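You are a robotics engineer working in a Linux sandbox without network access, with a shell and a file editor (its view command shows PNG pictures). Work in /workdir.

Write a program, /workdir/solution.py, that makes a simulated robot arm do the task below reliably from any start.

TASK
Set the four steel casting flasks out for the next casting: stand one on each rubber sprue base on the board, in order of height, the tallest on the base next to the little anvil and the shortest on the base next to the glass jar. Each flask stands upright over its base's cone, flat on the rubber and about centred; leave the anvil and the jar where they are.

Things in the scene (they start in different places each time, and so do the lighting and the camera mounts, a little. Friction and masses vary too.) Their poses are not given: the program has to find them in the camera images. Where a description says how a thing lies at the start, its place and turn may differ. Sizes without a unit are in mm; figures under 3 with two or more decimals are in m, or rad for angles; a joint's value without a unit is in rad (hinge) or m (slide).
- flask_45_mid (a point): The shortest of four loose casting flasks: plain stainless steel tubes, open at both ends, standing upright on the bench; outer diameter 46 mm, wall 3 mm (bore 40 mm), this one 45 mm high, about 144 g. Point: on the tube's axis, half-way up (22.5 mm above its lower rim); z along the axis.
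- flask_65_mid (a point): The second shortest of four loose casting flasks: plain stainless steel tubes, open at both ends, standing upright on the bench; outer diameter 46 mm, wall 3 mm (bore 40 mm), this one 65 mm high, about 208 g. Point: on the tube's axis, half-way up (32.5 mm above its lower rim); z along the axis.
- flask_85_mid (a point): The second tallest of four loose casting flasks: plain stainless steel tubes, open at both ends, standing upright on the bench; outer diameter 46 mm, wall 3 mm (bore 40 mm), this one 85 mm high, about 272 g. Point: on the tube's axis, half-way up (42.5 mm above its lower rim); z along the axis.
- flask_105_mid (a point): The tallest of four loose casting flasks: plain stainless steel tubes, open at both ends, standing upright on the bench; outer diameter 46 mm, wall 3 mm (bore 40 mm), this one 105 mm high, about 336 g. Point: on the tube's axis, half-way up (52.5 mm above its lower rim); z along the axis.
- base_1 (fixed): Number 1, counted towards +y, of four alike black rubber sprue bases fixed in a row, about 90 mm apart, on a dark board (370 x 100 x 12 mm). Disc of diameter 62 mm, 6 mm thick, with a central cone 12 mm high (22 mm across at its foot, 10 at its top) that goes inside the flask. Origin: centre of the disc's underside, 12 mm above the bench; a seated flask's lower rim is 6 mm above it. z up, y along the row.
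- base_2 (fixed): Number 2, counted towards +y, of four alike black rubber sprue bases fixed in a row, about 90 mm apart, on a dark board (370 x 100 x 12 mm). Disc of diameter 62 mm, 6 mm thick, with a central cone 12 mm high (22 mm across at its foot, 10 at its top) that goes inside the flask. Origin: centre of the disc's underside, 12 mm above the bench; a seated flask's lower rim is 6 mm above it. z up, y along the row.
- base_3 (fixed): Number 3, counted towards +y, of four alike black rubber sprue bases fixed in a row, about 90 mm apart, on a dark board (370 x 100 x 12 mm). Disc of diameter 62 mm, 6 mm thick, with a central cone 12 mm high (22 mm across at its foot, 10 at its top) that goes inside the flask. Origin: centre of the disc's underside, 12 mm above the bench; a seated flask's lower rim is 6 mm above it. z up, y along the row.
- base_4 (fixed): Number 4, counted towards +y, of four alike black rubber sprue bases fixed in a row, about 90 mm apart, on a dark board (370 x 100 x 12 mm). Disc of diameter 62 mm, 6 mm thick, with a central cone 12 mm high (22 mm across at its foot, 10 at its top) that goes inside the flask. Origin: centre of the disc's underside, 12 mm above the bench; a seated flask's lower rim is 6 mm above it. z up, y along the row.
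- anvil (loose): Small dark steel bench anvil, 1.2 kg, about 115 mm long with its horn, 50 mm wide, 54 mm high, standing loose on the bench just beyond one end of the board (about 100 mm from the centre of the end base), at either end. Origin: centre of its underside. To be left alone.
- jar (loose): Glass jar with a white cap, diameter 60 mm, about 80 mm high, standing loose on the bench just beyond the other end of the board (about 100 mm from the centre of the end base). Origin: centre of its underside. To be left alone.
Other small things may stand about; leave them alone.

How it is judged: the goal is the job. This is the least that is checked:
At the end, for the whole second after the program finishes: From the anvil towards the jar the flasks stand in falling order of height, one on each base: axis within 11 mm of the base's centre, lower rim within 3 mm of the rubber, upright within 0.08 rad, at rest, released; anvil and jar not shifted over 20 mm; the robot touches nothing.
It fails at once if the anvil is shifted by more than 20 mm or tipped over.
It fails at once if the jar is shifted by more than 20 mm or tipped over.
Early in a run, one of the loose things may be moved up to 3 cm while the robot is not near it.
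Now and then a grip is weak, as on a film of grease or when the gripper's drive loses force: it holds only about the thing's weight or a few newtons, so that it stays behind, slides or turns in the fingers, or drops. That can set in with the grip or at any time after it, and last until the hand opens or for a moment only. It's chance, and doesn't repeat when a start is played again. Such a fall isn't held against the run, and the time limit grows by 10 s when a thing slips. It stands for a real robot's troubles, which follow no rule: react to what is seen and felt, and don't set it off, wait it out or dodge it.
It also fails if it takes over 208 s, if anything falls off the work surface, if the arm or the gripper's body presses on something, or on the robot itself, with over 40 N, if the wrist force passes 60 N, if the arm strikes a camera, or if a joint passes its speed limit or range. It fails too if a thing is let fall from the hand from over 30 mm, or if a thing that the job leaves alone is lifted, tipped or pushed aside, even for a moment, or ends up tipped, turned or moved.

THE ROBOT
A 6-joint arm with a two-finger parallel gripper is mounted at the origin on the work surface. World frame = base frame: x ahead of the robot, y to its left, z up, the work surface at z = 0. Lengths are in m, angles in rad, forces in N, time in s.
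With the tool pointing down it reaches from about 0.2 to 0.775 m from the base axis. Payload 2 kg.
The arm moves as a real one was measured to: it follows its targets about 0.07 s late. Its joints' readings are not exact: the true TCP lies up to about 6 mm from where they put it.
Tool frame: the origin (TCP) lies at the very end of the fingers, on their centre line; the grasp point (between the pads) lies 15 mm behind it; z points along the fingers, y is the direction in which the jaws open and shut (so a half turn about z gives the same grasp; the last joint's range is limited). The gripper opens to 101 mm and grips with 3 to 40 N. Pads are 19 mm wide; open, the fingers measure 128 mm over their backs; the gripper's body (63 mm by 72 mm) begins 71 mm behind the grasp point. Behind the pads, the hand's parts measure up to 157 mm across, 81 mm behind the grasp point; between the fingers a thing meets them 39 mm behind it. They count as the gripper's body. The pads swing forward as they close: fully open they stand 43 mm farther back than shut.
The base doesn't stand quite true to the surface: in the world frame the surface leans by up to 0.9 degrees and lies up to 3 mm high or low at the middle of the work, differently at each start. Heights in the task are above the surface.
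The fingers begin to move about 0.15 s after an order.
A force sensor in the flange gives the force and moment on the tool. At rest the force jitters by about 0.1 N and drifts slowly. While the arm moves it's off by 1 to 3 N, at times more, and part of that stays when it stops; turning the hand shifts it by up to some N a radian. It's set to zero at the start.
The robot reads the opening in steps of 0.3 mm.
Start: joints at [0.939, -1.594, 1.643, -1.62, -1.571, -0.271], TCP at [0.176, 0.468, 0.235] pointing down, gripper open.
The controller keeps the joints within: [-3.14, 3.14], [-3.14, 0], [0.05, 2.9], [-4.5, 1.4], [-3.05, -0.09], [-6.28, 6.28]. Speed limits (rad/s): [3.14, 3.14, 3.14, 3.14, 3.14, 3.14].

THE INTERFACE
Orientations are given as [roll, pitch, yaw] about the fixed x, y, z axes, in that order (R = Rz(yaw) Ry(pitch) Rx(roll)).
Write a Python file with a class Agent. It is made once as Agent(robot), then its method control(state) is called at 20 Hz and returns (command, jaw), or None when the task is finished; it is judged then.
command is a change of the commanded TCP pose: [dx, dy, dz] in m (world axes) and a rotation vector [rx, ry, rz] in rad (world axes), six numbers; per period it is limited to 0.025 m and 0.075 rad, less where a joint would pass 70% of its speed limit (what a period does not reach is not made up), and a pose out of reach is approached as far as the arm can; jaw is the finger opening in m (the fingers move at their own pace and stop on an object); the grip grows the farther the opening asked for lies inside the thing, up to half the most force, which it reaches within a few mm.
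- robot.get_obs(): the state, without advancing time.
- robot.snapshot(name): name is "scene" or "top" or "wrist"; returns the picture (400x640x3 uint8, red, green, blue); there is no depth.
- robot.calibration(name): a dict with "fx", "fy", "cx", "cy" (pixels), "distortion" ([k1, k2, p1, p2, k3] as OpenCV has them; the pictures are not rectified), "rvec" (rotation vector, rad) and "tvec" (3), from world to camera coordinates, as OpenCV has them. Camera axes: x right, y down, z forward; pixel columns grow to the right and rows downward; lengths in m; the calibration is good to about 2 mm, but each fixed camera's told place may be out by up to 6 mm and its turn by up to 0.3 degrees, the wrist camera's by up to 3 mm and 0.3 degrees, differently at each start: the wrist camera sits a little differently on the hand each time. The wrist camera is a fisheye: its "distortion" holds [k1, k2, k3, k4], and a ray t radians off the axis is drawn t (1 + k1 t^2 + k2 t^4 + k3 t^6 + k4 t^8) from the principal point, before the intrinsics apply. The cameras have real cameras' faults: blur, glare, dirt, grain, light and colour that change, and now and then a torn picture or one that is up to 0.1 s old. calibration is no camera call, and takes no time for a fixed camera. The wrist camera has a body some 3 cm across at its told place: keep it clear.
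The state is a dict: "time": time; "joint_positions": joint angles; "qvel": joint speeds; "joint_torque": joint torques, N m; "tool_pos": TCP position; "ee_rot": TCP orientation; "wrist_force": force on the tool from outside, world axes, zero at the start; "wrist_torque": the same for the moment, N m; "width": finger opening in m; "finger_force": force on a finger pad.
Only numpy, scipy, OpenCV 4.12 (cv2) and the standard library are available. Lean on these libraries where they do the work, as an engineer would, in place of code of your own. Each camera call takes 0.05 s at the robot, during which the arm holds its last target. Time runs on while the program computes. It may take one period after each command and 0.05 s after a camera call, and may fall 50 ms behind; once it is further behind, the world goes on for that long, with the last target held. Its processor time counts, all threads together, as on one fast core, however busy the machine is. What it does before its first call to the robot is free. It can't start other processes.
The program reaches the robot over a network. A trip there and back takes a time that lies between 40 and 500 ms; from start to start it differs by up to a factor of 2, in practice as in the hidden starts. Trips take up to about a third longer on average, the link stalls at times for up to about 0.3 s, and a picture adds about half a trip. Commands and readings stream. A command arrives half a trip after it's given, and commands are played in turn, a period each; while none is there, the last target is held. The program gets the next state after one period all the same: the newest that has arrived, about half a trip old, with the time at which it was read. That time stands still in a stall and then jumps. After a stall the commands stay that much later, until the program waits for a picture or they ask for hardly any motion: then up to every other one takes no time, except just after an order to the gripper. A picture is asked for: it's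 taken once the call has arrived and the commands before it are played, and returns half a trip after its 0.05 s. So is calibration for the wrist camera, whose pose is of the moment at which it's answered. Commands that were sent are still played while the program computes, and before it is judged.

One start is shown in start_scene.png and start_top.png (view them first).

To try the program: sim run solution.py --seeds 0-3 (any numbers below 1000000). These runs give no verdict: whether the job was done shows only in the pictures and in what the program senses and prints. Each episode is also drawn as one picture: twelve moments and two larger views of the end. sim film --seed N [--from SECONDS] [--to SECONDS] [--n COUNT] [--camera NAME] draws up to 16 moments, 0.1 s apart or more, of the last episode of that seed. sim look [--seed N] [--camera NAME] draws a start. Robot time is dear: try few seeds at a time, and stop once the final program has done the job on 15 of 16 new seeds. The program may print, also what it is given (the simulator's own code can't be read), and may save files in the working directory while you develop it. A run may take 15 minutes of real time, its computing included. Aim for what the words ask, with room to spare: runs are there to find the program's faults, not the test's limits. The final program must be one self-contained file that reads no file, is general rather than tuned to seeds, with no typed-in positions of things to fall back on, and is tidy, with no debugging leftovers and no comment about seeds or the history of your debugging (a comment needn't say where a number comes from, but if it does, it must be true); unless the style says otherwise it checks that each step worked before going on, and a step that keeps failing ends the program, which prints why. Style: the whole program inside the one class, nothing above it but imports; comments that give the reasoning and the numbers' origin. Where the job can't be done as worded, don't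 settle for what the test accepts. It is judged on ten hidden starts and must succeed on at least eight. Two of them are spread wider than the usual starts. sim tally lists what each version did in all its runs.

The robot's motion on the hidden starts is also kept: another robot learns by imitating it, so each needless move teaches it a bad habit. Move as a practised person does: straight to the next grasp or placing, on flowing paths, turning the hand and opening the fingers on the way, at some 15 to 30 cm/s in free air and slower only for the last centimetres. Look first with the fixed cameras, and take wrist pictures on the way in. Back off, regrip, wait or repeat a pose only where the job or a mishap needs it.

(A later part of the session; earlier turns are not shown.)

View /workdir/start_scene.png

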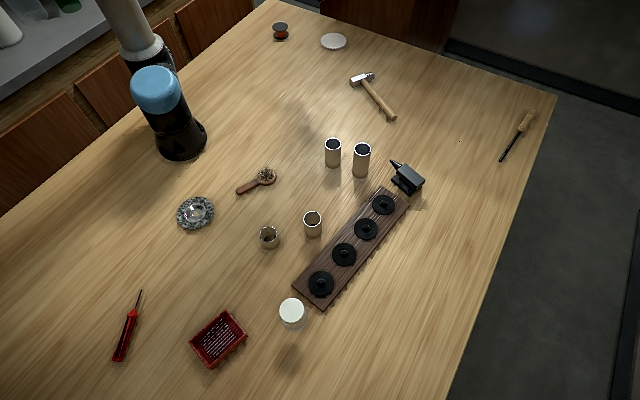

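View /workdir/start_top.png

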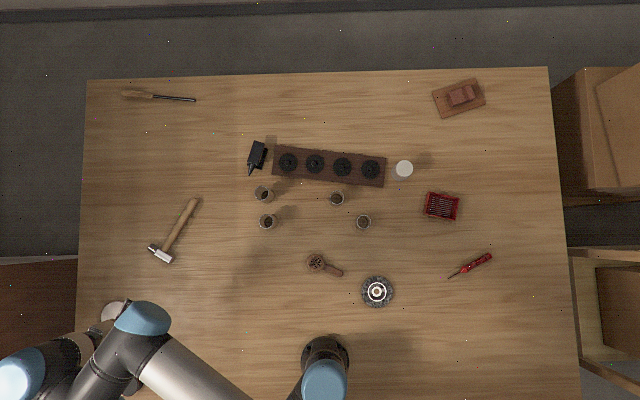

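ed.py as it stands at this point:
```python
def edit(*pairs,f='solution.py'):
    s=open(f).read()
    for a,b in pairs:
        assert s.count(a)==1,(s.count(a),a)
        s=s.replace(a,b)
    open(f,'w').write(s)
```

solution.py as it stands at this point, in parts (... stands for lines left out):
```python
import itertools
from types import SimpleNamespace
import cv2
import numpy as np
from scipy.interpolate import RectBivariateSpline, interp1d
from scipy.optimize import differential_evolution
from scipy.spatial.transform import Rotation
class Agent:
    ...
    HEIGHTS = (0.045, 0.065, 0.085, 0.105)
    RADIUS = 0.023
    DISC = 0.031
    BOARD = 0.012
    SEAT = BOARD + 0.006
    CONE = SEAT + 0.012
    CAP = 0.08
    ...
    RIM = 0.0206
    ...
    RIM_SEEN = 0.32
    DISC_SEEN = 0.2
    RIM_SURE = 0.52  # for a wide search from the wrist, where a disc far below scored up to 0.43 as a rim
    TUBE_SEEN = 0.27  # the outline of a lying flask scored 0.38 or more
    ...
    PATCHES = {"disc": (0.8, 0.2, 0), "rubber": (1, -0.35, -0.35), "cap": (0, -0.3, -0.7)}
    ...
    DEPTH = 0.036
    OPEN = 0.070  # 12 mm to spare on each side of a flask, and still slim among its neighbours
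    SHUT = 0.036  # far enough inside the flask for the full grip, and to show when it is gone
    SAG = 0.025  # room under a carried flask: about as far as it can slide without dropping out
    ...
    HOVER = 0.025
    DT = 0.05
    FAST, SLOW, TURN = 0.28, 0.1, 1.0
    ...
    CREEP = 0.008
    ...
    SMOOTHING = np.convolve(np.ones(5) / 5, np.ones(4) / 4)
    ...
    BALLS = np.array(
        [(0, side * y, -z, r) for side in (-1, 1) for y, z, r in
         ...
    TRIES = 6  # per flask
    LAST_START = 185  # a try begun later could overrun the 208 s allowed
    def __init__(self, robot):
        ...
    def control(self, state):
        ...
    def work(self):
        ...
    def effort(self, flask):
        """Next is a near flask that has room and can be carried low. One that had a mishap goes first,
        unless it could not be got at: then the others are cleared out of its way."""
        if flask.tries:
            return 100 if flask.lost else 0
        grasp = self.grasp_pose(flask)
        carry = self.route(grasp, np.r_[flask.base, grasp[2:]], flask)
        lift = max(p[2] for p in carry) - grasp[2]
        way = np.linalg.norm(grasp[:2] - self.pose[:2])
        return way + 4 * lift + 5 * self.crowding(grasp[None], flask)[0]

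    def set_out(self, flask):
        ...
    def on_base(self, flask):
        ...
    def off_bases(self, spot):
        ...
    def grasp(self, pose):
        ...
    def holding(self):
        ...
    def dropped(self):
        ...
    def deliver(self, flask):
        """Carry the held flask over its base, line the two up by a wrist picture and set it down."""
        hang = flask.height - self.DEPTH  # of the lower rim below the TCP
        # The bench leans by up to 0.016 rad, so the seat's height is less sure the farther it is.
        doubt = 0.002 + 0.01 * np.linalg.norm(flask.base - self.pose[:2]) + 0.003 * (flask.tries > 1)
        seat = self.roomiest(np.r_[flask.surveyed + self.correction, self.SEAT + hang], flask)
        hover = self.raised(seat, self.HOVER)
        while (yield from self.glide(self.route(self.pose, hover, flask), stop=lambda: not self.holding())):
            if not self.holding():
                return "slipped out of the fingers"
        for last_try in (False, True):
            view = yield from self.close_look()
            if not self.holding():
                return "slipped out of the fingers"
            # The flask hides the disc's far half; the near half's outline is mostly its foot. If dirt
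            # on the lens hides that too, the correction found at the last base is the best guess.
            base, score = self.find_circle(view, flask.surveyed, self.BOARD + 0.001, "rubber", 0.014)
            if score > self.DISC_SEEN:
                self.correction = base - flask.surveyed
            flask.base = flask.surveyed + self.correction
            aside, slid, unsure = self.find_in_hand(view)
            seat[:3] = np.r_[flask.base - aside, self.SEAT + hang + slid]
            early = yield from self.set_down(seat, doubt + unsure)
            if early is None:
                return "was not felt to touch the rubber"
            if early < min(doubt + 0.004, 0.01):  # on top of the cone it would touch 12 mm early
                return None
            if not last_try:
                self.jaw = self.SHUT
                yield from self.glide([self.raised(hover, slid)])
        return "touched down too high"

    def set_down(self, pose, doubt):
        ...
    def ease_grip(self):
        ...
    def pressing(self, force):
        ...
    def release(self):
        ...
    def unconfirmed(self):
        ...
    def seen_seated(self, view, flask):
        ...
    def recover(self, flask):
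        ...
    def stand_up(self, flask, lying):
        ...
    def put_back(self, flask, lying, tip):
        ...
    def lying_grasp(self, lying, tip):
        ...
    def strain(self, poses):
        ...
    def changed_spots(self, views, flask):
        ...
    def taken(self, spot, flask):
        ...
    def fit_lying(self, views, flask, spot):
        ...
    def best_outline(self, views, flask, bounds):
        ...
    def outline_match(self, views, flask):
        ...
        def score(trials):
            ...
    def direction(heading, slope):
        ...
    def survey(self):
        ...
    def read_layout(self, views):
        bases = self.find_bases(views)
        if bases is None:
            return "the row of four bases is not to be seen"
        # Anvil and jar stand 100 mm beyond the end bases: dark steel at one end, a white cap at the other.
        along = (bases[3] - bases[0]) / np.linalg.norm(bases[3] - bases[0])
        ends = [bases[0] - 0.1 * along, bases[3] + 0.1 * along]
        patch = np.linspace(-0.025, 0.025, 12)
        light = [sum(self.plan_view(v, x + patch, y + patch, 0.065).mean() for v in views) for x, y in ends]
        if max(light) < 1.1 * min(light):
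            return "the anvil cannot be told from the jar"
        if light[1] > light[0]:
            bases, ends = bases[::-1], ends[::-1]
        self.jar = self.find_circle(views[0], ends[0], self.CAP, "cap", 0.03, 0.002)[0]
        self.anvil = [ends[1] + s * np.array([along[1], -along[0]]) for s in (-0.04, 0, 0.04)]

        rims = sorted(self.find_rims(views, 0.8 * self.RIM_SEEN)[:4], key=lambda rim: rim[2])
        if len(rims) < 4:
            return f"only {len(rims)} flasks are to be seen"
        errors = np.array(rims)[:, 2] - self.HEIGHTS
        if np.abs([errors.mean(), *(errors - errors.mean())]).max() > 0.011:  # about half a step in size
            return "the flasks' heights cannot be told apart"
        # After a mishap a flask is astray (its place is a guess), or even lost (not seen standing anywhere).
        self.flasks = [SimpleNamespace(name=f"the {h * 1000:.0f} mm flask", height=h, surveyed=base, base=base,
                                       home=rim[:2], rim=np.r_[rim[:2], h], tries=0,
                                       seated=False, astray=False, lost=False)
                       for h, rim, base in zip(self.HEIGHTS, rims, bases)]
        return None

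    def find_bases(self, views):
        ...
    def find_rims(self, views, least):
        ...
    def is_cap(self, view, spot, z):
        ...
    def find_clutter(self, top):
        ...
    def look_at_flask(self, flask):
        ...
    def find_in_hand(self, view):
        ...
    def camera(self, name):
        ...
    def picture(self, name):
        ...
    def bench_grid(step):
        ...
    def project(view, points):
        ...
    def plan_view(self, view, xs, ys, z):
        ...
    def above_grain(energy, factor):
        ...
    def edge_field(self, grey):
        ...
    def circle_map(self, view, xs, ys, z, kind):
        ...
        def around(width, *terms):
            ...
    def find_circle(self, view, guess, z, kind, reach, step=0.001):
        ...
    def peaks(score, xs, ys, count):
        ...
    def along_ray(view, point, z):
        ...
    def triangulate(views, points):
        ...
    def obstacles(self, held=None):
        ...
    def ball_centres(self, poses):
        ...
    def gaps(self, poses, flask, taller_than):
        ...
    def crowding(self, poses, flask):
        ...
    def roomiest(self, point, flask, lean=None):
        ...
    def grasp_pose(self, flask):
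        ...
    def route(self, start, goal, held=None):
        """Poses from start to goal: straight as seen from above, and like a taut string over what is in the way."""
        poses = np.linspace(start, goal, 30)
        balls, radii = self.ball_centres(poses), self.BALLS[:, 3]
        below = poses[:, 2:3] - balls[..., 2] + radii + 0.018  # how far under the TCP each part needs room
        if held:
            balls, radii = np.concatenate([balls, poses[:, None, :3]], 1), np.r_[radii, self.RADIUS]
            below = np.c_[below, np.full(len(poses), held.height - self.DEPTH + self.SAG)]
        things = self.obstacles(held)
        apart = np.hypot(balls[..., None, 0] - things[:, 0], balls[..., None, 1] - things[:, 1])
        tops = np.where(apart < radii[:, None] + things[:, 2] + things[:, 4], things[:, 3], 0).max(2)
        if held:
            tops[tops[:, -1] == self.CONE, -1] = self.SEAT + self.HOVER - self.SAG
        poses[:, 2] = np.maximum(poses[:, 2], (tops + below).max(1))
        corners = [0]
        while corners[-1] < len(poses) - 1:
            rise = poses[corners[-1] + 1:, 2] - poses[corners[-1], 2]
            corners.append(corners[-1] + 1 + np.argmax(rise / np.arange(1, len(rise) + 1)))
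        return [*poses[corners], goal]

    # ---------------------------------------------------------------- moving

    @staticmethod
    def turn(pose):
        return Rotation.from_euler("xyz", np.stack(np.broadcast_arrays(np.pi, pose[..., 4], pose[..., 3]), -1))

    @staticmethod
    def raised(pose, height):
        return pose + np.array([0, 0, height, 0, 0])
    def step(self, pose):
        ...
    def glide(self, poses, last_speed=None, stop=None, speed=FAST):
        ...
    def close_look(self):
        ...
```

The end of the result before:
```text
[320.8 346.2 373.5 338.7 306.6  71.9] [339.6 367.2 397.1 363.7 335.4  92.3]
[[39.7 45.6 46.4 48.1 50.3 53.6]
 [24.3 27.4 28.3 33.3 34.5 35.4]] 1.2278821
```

```bash
cd /workdir; python3 - <<'E'
from ed import edit
edit(
('carry = self.route(grasp, np.r_[flask.base, grasp[2:]], flask)','carry = self.carry_route(grasp, np.r_[flask.base, grasp[2:]], flask)'),
('self.glide(self.route(self.pose, hover, flask)','self.glide(self.carry_route(self.pose, hover, flask)'),
('''        return [*poses[corners], goal]
''','''        return [*poses[corners], goal]

    def carry_route(self, start, goal, flask):
        """Straight to the base, or in a low swing on the robot's side of the row if that saves climbing over it."""
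        via = goal + (start - goal) * min(0.04 / (np.linalg.norm((start - goal)[:2]) + 1e-6), 1)
        via[0] -= 0.09
        routes = (self.route(start, goal, flask),
                  self.route(start, via, flask)[:-1] + self.route(via, goal, flask))
        return min(routes, key=lambda route: np.linalg.norm(np.diff([start, *route], axis=0)[:, :3], axis=1).sum()
                   + 0.5 * max(pose[2] for pose in route))
'''),
('1.1 * min(light)','1.05 * min(light)'),
('''        rims = sorted(self.find_rims(views, 0.8 * self.RIM_SEEN)''','''        # A faint rim is let through here, because the four heights must then also fit the four sizes.
        rims = sorted(self.find_rims(views, 0.7 * self.RIM_SEEN)'''),
)
E
python3 -m pyflakes solution.py; awk 'length>120{print FILENAME": "FNR}' solution.py; sed -n 1,275p solution.py
```

```text
solution.py: 272
import itertools
from types import SimpleNamespace

import cv2
import numpy as np
from scipy.interpolate import RectBivariateSpline, interp1d
from scipy.optimize import differential_evolution
from scipy.spatial.transform import Rotation


class Agent:
    """Stands four casting flasks on their sprue bases, the tallest by the anvil.

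    A flask's wall mirrors the bench, but its upper rim is a thin bright ring. Pictures are warped
    onto level planes, where rims and bases are circles of known size. The fixed cameras give the
    layout and, by stereo, the heights; one wrist picture above the flask and one above its base
    take out the errors of calibration and joint readings.

    The job is a generator that yields one command a period. A pose is [x, y, z, yaw, pitch] of
    the TCP, pitch 0 pointing down. Units are m, rad, N and s.
    """

    # The things, from the task's description.
    HEIGHTS = (0.045, 0.065, 0.085, 0.105)
    RADIUS = 0.023
    DISC = 0.031
    BOARD = 0.012
    SEAT = BOARD + 0.006
    CONE = SEAT + 0.012
    CAP = 0.08
    # Radius of a rim's bright line, measured in wrist pictures.
    RIM = 0.0206
    # Circle scores run up to 1. In trial pictures rims mostly scored 0.4 to 0.8 and other things
    # under 0.3; a disc half hidden by the held flask scored about 0.5.
    RIM_SEEN = 0.32
    DISC_SEEN = 0.2
    RIM_SURE = 0.52  # for a wide search from the wrist, where a disc far below scored up to 0.43 as a rim
    TUBE_SEEN = 0.27  # the outline of a lying flask scored 0.38 or more
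    # Mixes of red, green and blue in which a round patch is darker than its surround. From afar a
    # base shows by its darkness, close up by its lack of red, which shadows imitate less.
    PATCHES = {"disc": (0.8, 0.2, 0), "rubber": (1, -0.35, -0.35), "cap": (0, -0.3, -0.7)}

    # TCP below the rim: a long hold, yet 18 mm short of the palm and 9 mm above the bench.
    DEPTH = 0.036
    OPEN = 0.070  # 12 mm to spare on each side of a flask, and still slim among its neighbours
    SHUT = 0.036  # far enough inside the flask for the full grip, and to show when it is gone
    SAG = 0.025  # room under a carried flask: about as far as it can slide without dropping out
    # Over the board it flies lower, 13 mm above the cones: if it slips there it lands still between
    # the pads, where from higher up the shut fingers would come down on its rim before the loss is felt.
    HOVER = 0.025

    DT = 0.05
    FAST, SLOW, TURN = 0.28, 0.1, 1.0
    # Feeling for the seat: the arm's stiffness was measured at 13 N/mm and a touch is felt 0.4 s late.
    CREEP = 0.008
    # Paths pass through two moving averages, which round the corners and ease start and stop.
    SMOOTHING = np.convolve(np.ones(5) / 5, np.ones(4) / 4)

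    # The hand as balls (x, y, z, radius) in the tool frame, covering openings up to OPEN:
    # fingers from tip to root, then the body, then the wrist camera.
    BALLS = np.array(
        [(0, side * y, -z, r) for side in (-1, 1) for y, z, r in
         ((0.03, 0.016, 0.01), (0.04, 0.025, 0.011), (0.044, 0.045, 0.013), (0.05, 0.07, 0.016))]
        + [(0, 0, -0.13, 0.046), (0, 0, -0.19, 0.048), (0, 0, -0.25, 0.05), (0.097, 0, -0.173, 0.025)])

    TRIES = 6  # per flask
    LAST_START = 185  # a try begun later could overrun the 208 s allowed

    def __init__(self, robot):
        cv2.setNumThreads(1)  # the time of all threads counts, so more of them gain nothing
        self.robot = robot
        self.job = self.work()

    def control(self, state):
        self.state = state
        if self.holding():
            self.last_held = state["tool_pos"][:2]  # a flask that slips out lands near here
        try:
            return next(self.job, None)
        except RuntimeError as reason:
            print(f"Stopped: {reason}")
            return None

    # ---------------------------------------------------------------- the job

    def work(self):
        self.pose = np.r_[self.state["tool_pos"], self.state["ee_rot"][2], 0]
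        self.park = self.pose.copy()  # from here the arm hides nothing from the fixed cameras
        self.jaw = self.state["width"]
        self.cameras = {name: self.camera(name) for name in ("wrist", "top", "scene")}
        self.correction = np.zeros(2)  # from the fixed cameras' place of a base to the wrist camera's
        self.survey()
        self.jaw = self.OPEN
        while waiting := [f for f in self.flasks if not f.seated] or (yield from self.unconfirmed()):
            flask = min(waiting, key=self.effort)
            flask.tries += 1
            if flask.tries > self.TRIES:
                raise RuntimeError(f"{flask.name} is not on its base after {self.TRIES} tries")
            if self.state["time"] > self.LAST_START:
                raise RuntimeError(f"no time left for {flask.name}")
            mishap = yield from self.set_out(flask)
            if mishap:
                print(f"{self.state['time']:.1f} s: {flask.name} {mishap}")
        print("All four flasks are seen standing on their bases.")

    def effort(self, flask):
        """Next is a near flask that has room and can be carried low. One that had a mishap goes first,
        unless it could not be got at: then the others are cleared out of its way."""
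        if flask.tries:
            return 100 if flask.lost else 0
        grasp = self.grasp_pose(flask)
        carry = self.carry_route(grasp, np.r_[flask.base, grasp[2:]], flask)
        lift = max(p[2] for p in carry) - grasp[2]
        way = np.linalg.norm(grasp[:2] - self.pose[:2])
        return way + 4 * lift + 5 * self.crowding(grasp[None], flask)[0]

    def set_out(self, flask):
        """One try at taking a flask to its base. Like its steps, it returns what went wrong, if anything."""
        if flask.lost:
            return (yield from self.recover(flask))
        over = self.grasp_pose(flask)
        over[2] = flask.rim[2] + 0.025
        # The route's last leg is left out: the hand stays above the neighbours until it has looked.
        yield from self.glide(self.route(self.pose, over)[:-1])
        if not (yield from self.look_at_flask(flask)):
            return (yield from self.recover(flask))
        if flask.tries > 1 and self.on_base(flask):
            flask.seated = True
            return None
        self.last_held = flask.rim[:2]
        mishap = (yield from self.grasp(self.grasp_pose(flask))) or (yield from self.deliver(flask))
        spot = self.last_held if mishap else flask.base
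        flask.rim = np.r_[spot, flask.height + (self.SEAT if self.off_bases(spot) < 0.07 else 0)]
        flask.seated, flask.astray = not mishap, bool(mishap)
        yield from self.release()
        return mishap

    def on_base(self, flask):
        """Within 6 mm of the centre the whole lower rim (23 mm) is on the disc (31 mm)."""
        return np.linalg.norm(flask.rim[:2] - flask.base) < 0.006

    def off_bases(self, spot):
        """Distance to the nearest base. Beyond 70 mm a standing flask is clear of the 100 mm wide board."""
        return min(np.linalg.norm(spot[:2] - f.base) for f in self.flasks)

    def grasp(self, pose):
        """Line up while still high, come straight down and close."""
        lined_up = self.raised(pose, max(self.pose[2] - 0.012 - pose[2], 0.03))
        if (yield from self.glide([lined_up, self.raised(pose, 0.02), pose], self.SLOW, self.pressing(15))):
            yield from self.glide([lined_up])
            return "was in the way of the fingers"
        self.jaw = self.SHUT
        for _ in range(50):
            before = self.state
            yield self.step(self.pose)
            halted = self.state["time"] > before["time"] and before["width"] - self.state["width"] < 0.001
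            if halted and self.holding():
                return None
            if self.dropped():
                break
        return "was not between the fingers"

    def holding(self):
        # A gripped flask reads 44 to 47 mm; the jar would read about 60.
        return abs(self.state["width"] - 2 * self.RADIUS) < 0.005 and self.state["finger_force"] > 0.3

    def dropped(self):
        return self.state["width"] < self.SHUT + 0.004 and self.state["finger_force"] < 0.3

    def deliver(self, flask):
        """Carry the held flask over its base, line the two up by a wrist picture and set it down."""
        hang = flask.height - self.DEPTH  # of the lower rim below the TCP
        # The bench leans by up to 0.016 rad, so the seat's height is less sure the farther it is.
        doubt = 0.002 + 0.01 * np.linalg.norm(flask.base - self.pose[:2]) + 0.003 * (flask.tries > 1)
        seat = self.roomiest(np.r_[flask.surveyed + self.correction, self.SEAT + hang], flask)
        hover = self.raised(seat, self.HOVER)
        while (yield from self.glide(self.carry_route(self.pose, hover, flask), stop=lambda: not self.holding())):
            if not self.holding():
                return "slipped out of the fingers"
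        for last_try in (False, True):
            view = yield from self.close_look()
            if not self.holding():
                return "slipped out of the fingers"
            # The flask hides the disc's far half; the near half's outline is mostly its foot. If dirt
            # on the lens hides that too, the correction found at the last base is the best guess.
            base, score = self.find_circle(view, flask.surveyed, self.BOARD + 0.001, "rubber", 0.014)
            if score > self.DISC_SEEN:
                self.correction = base - flask.surveyed
            flask.base = flask.surveyed + self.correction
            aside, slid, unsure = self.find_in_hand(view)
            seat[:3] = np.r_[flask.base - aside, self.SEAT + hang + slid]
            early = yield from self.set_down(seat, doubt + unsure)
            if early is None:
                return "was not felt to touch the rubber"
            if early < min(doubt + 0.004, 0.01):  # on top of the cone it would touch 12 mm early
                return None
            if not last_try:
                self.jaw = self.SHUT
                yield from self.glide([self.raised(hover, slid)])
        return "touched down too high"

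    def set_down(self, pose, doubt):
        """Lower the held flask until it touches. Returns how far above the pose that was, or None."""
        self.ease_grip()
        touched, bumped = self.pressing(5), self.pressing(10)  # moving puts the reading out by 3 N or more
        path = [self.raised(pose, min(doubt + above, self.pose[2] - pose[2])) for above in (0.012, 0)]
        if not (yield from self.glide(path, stop=lambda: bumped() or not self.holding(), speed=self.SLOW)):
            stamp = None
            while not touched():
                if self.state["tool_pos"][2] < pose[2] - 0.01:  # much lower, and the fingers would touch
                    return None
                self.ease_grip()
                # While the link stalls a touch would go unfelt, so only fresh readings earn a step.
                fresh, stamp = self.state["time"] != stamp, self.state["time"]
                yield self.step(self.raised(self.pose, -self.CREEP * self.DT * fresh))
        height = self.state["tool_pos"][2]
        yield self.step(self.raised(self.pose, np.clip(height - self.pose[2], 0, 0.02)))  # stop pressing
        return height - pose[2] if self.holding() else None

    def ease_grip(self):
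        """Asking for just the present opening was measured to halve a full grip. That still holds several
        times the weight, but lets the flask slide when it lands, which caps the force and seats it flat."""
        if self.jaw == self.SHUT and self.state["finger_force"] > 15:
            self.jaw = self.state["width"]

    def pressing(self, force):
        """A test of whether the upward force on the tool has grown by this much from now."""
        limit = self.state["wrist_force"][2] + force
        return lambda: self.state["wrist_force"][2] > limit

    def release(self):
        self.jaw = self.OPEN
        for _ in range(40):
            if self.dropped() or self.state["width"] > 2 * self.RADIUS + 0.002:
                return
            yield self.step(self.pose)
        raise RuntimeError("the fingers do not open")

    def unconfirmed(self):
        """Lift the hand clear and check the row. Returns the flasks whose rim no camera sees above its base."""
        yield from self.glide([self.raised(self.pose, self.SEAT + max(self.HEIGHTS) + 0.05 - self.pose[2])])
        missing = self.flasks
        for name in ("scene", "wrist", "top"):
            if missing:
                view = self.picture(name)
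                missing = [f for f in missing if not self.seen_seated(view, f)]
        for flask in missing:
            flask.seated = False
        return missing

    def seen_seated(self, view, flask):
        spot, score = self.find_circle(view, flask.base, self.SEAT + flask.height, "rim", 0.014)
        return score > self.RIM_SEEN and np.linalg.norm(spot - flask.base) < 0.009

    # ---------------------------------------------------------------- a flask that has gone astray

    def recover(self, flask):
        """Get out of the fixed cameras' way, find the flask again, and stand it up if it lies."""
        yield from self.glide(self.route(self.pose, self.park))
        views = [self.picture("top"), self.picture("scene")]
        flask.astray = flask.lost = False
        changes = self.changed_spots(views, flask)
        for rim in self.find_rims(views, self.RIM_SEEN):
            likely = any(np.linalg.norm(rim[:2] - spot) < 0.06 for spot in [flask.home, *changes])
            if likely and not self.taken(rim, flask) and -0.012 < rim[2] - flask.height < self.CONE + 0.005:
                flask.rim = rim
                return "stands elsewhere"
        flask.astray = flask.lost = True
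        fits = [self.fit_lying(views, flask, spot) for spot in changes]
        fits = [fit for fit in fits if not self.taken(fit, flask)]
        # The board's and the tools' edges also fit a tube, but they did so at the start as well.
        gains = [self.outline_match(views, flask)(fit) - self.outline_match(self.first_views, flask)(fit) for fit in fits]
        if max(gains, default=0) < self.TUBE_SEEN:
            return "is not to be seen"
        lying = fits[np.argmax(gains)]
```

```bash
cd /workdir; python3 - <<'E'
from ed import edit
edit(
('''            flask.seated = True
            return None
''','''            flask.seated = True
            self.inspected.add(flask.name)
            return None
        self.inspected.clear()
'''),
('''        self.survey()
''','''        self.inspected = set()  # flasks seen seated from close above since anything was last touched
        self.survey()
'''),
('        missing = self.flasks\n','        missing = [f for f in self.flasks if f.name not in self.inspected]\n'),
('''                if self.state["tool_pos"][2] < pose[2] - 0.01:  # much lower, and the fingers would touch
''','''                # In a weak grip the flask slides up unfelt; stop before the palm or the fingertips touch.
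                if self.state["tool_pos"][2] < pose[2] - min(doubt + 0.002, 0.008):
'''),
('''        gains = [self.outline_match(views, flask)(fit) - self.outline_match(self.first_views, flask)(fit) for fit in fits]
''','''        now, before = self.outline_match(views, flask), self.outline_match(self.first_views, flask)
        gains = [now(fit) - before(fit) for fit in fits]
'''),
('''    FAST, SLOW, TURN = 0.28, 0.1, 1.0
''','''    FAST, SLOW, TURN = 0.28, 0.1, 1.0  # speeds: in free air, for the last centimetres, of turning the hand
'''),
)
E
sim run solution.py --seeds 100-115 | tee final.txt | grep -v 'drawn\|printed'
```

```text
seed 100: ran (41.15 s, 0.78 s of it while the program computed)
  peaks (forces smoothed over 0.04 s; joint_speed as a share of its limit): {'wrist_N': 29.01, 'joint_speed': 0.26}
    All four flasks are seen standing on their bases.
seed 101: ran (42.95 s, 0.72 s of it while the program computed)
  peaks (forces smoothed over 0.04 s; joint_speed as a share of its limit): {'wrist_N': 29.34, 'joint_speed': 0.27}
    All four flasks are seen standing on their bases.
seed 102: ran (39.67 s, 0.77 s of it while the program computed)
  peaks (forces smoothed over 0.04 s; joint_speed as a share of its limit): {'wrist_N': 29.46, 'joint_speed': 0.26}
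    All four flasks are seen standing on their bases.
seed 103: ran (42.98 s, 0.78 s of it while the program computed)
  peaks (forces smoothed over 0.04 s; joint_speed as a share of its limit): {'wrist_N': 32.58, 'joint_speed': 0.28}
    All four flasks are seen standing on their bases.
seed 104: ran (41.68 s, 0.74 s of it while the program computed)
  peaks (forces smoothed over 0.04 s; joint_speed as a share of its limit): {'wrist_N': 29.1, 'joint_speed': 0.35}
    All four flasks are seen standing on their bases.
seed 105: ran (44.23 s, 0.81 s of it while the program computed)
  peaks (forces smoothed over 0.04 s; joint_speed as a share of its limit): {'wrist_N': 28.18, 'joint_speed': 0.28}
    All four flasks are seen standing on their bases.
seed 106: ran (44.08 s, 0.79 s of it while the program computed)
  peaks (forces smoothed over 0.04 s; joint_speed as a share of its limit): {'wrist_N': 27.07, 'joint_speed': 0.28}
    All four flasks are seen standing on their bases.
seed 107: ran (51.48 s, 0.82 s of it while the program computed)
  peaks (forces smoothed over 0.04 s; joint_speed as a share of its limit): {'wrist_N': 27.41, 'joint_speed': 0.27}
    7.8 s: the 105 mm flask was not between the fingers
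    All four flasks are seen standing on their bases.
seed 108: ran (44.02 s, 0.81 s of it while the program computed)
  peaks (forces smoothed over 0.04 s; joint_speed as a share of its limit): {'wrist_N': 27.94, 'joint_speed': 0.25}
    7.8 s: the 85 mm flask slipped out of the fingers
    All four flasks are seen standing on their bases.
seed 109: ran (39.73 s, 0.8 s of it while the program computed)
  peaks (forces smoothed over 0.04 s; joint_speed as a share of its limit): {'wrist_N': 24.36, 'joint_speed': 0.28}
    All four flasks are seen standing on their bases.
seed 110: ran (43.4 s, 0.86 s of it while the program computed)
  peaks (forces smoothed over 0.04 s; joint_speed as a share of its limit): {'wrist_N': 27.48, 'joint_speed': 0.25}
    15.2 s: the 65 mm flask slipped out of the fingers
    All four flasks are seen standing on their bases.
seed 111: ran (42.76 s, 0.78 s of it while the program computed)
  peaks (forces smoothed over 0.04 s; joint_speed as a share of its limit): {'wrist_N': 23.43, 'joint_speed': 0.29}
    All four flasks are seen standing on their bases.
seed 112: ran (37.64 s, 0.71 s of it while the program computed)
  peaks (forces smoothed over 0.04 s; joint_speed as a share of its limit): {'wrist_N': 23.54, 'joint_speed': 0.22}
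    All four flasks are seen standing on their bases.
seed 113: ran (41.47 s, 0.82 s of it while the program computed)
  peaks (forces smoothed over 0.04 s; joint_speed as a share of its limit): {'wrist_N': 29.71, 'joint_speed': 0.26}
    All four flasks are seen standing on their bases.
seed 114: ran (41.45 s, 0.83 s of it while the program computed)
  peaks (forces smoothed over 0.04 s; joint_speed as a share of its limit): {'wrist_N': 20.79, 'joint_speed': 0.27}
    All four flasks are seen standing on their bases.
seed 115: stopped at 23.57 s: the force at the wrist passed 60 N (23.57 s, 0.84 s of it while the program computed)
  peaks (forces smoothed over 0.04 s; joint_speed as a share of its limit): {'wrist_N': 60.56, 'joint_speed': 0.26}
16 run
```

```bash
cd /workdir; sim tally | tail -2; sim film --seed 115 --from 20.5 --to 23.55 --n 16 --camera wrist > o.txt; cp $(grep -o '/workdir/pics.*png' o.txt) f.png; sim film --seed 107 --from 4.5 --to 11 --n 12 --camera wrist > o.txt; cp $(grep -o '/workdir/pics.*png' o.txt) f2.png
python3 - <<'E'
import re,cv2,numpy as np
T=[]
for s,f in re.findall(r'seed (\d+) drawn, picture: (\S+)',open('final.txt').read()):
    im=cv2.imread(f)[450:675,900:1200][50:215,100:265];T.append(cv2.putText(cv2.resize(im,(450,450),interpolation=cv2.INTER_CUBIC),s,(5,25),0,.8,(0,255,0),2))
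print(len(T))
while len(T)%4:T.append(T[0]*0)
cv2.imwrite('z.png',np.vstack([np.hstack(T[i:i+4]) for i in range(0,len(T),4)]))
E
```

View /workdir/f.png

View /workdir/f2.png

View /workdir/z.png

```text
version 11, dev.py: 8 runs, on seeds 20-27; peak wrist force 31 N, highest fall 1 mm, largest shift of a thing to be left alone 0 mm
version 12, solution.py as it stands: 16 runs, on seeds 100-115; peak wrist force 61 N, highest fall 1 mm, largest shift of a thing to be left alone 0 mm
16
```

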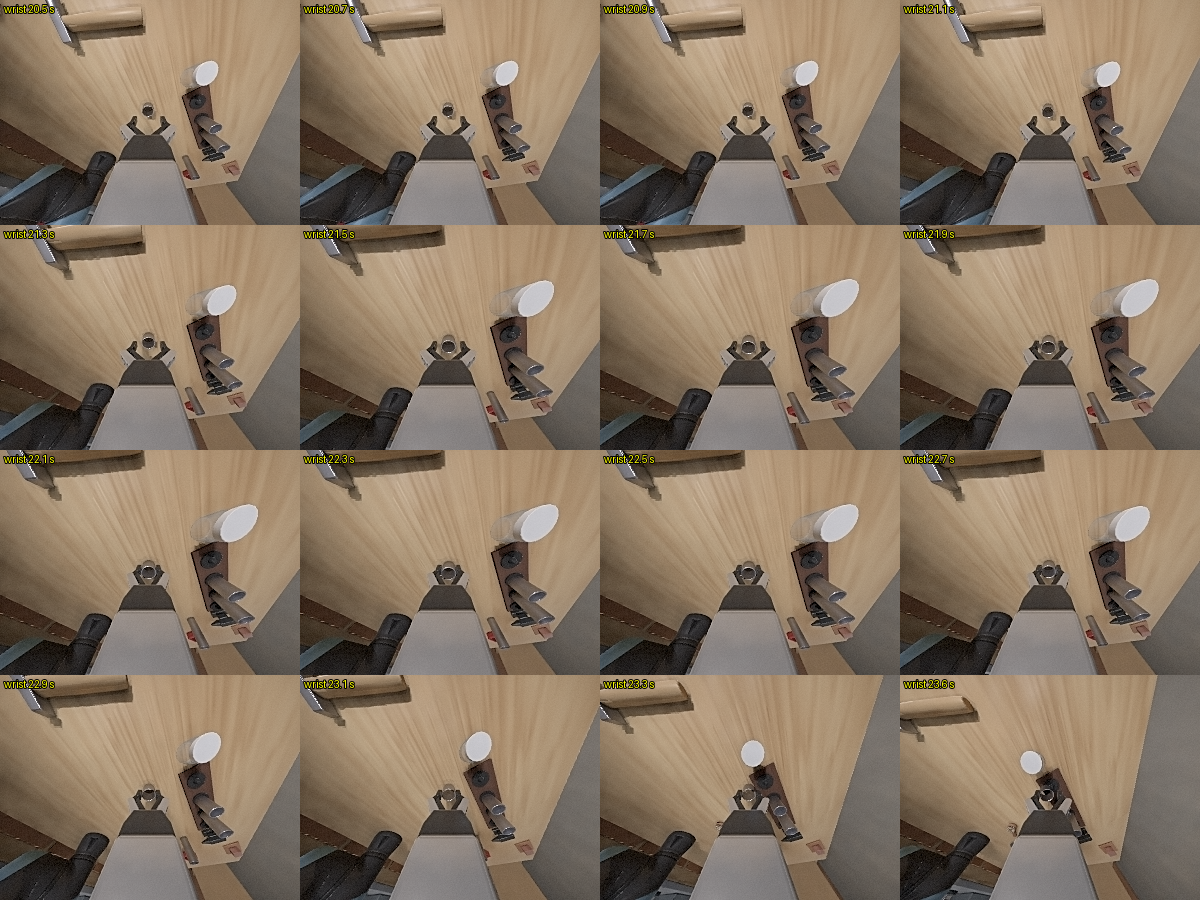

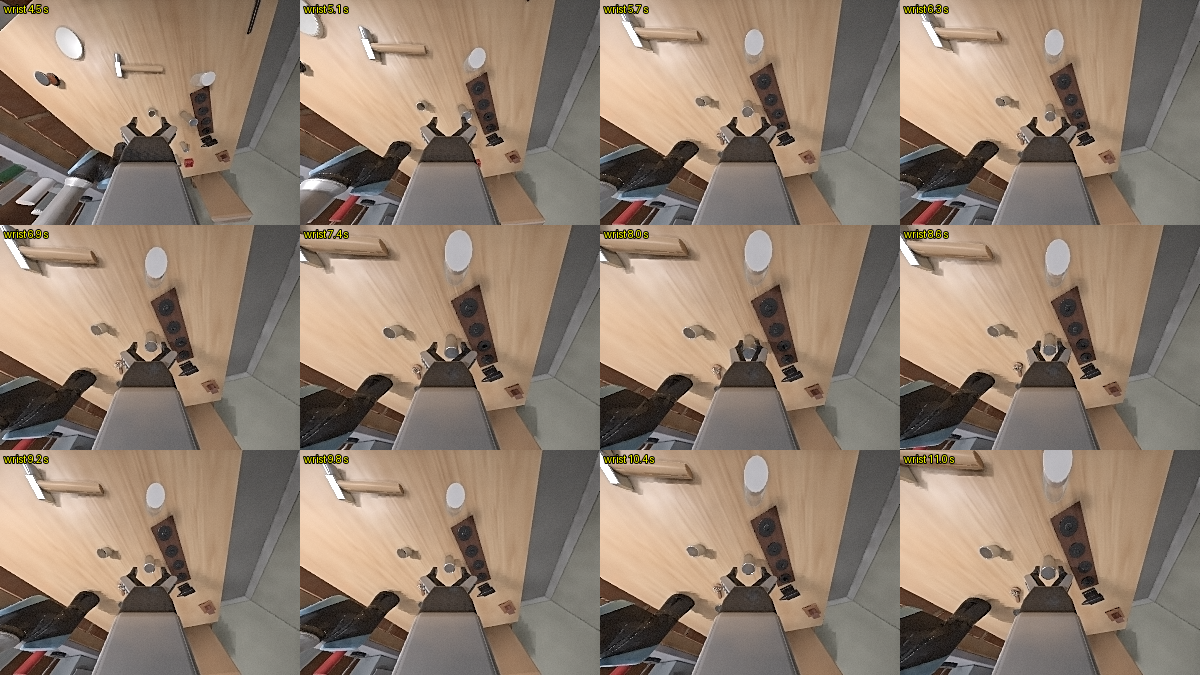

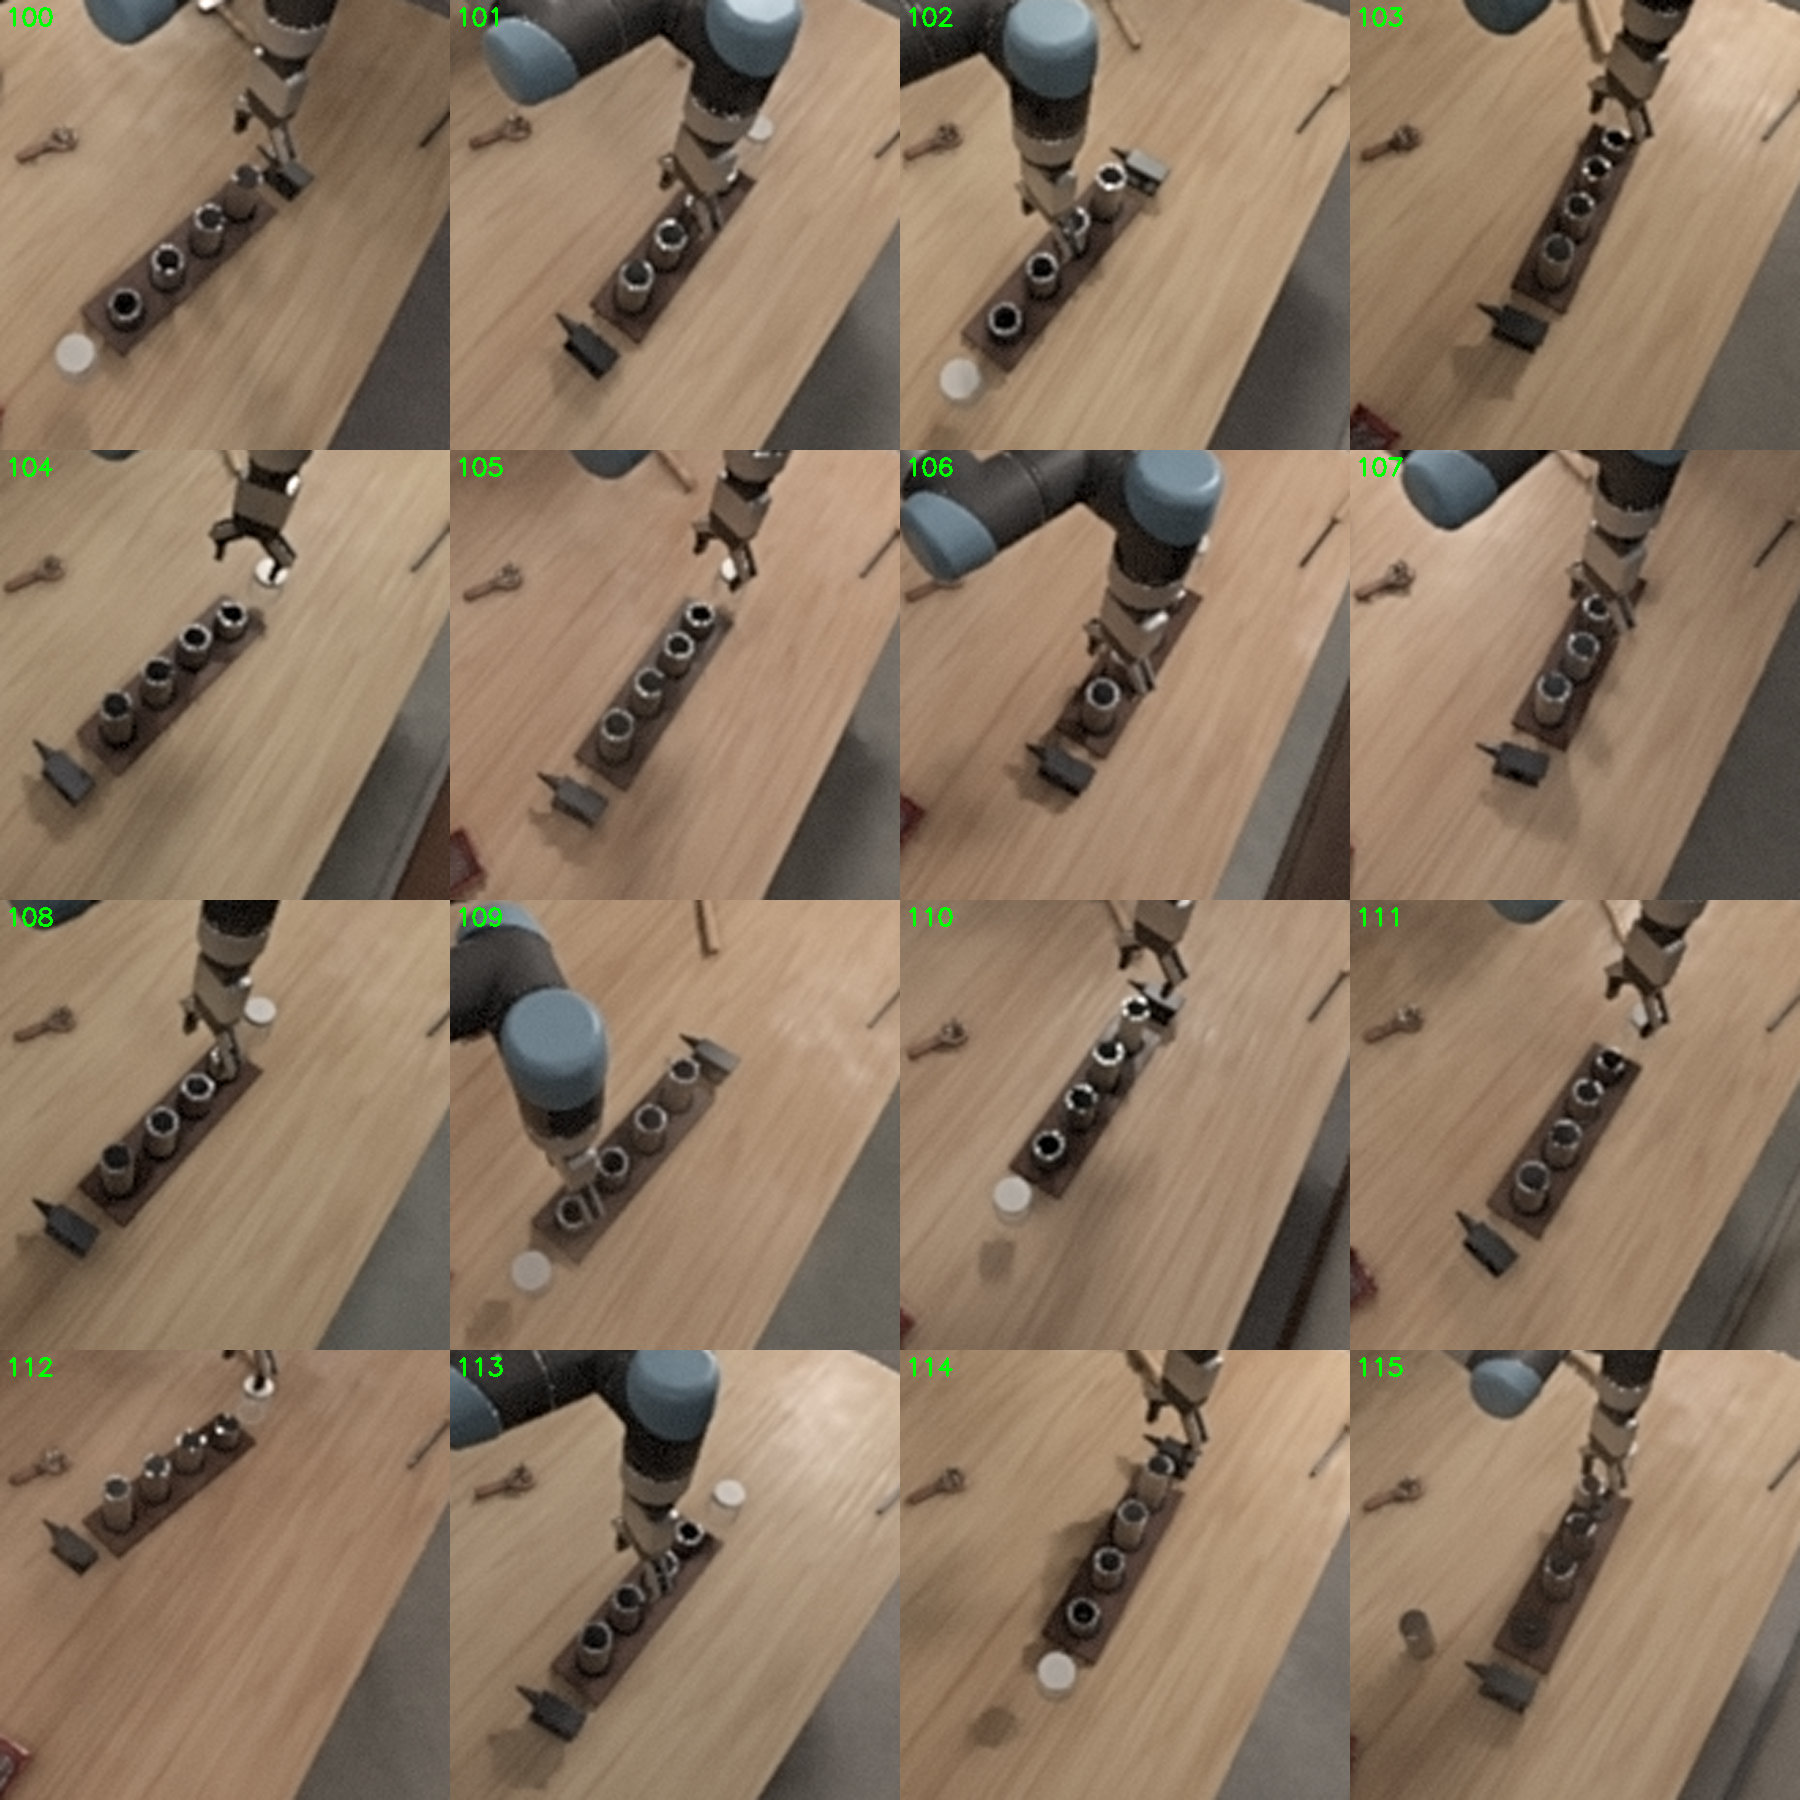

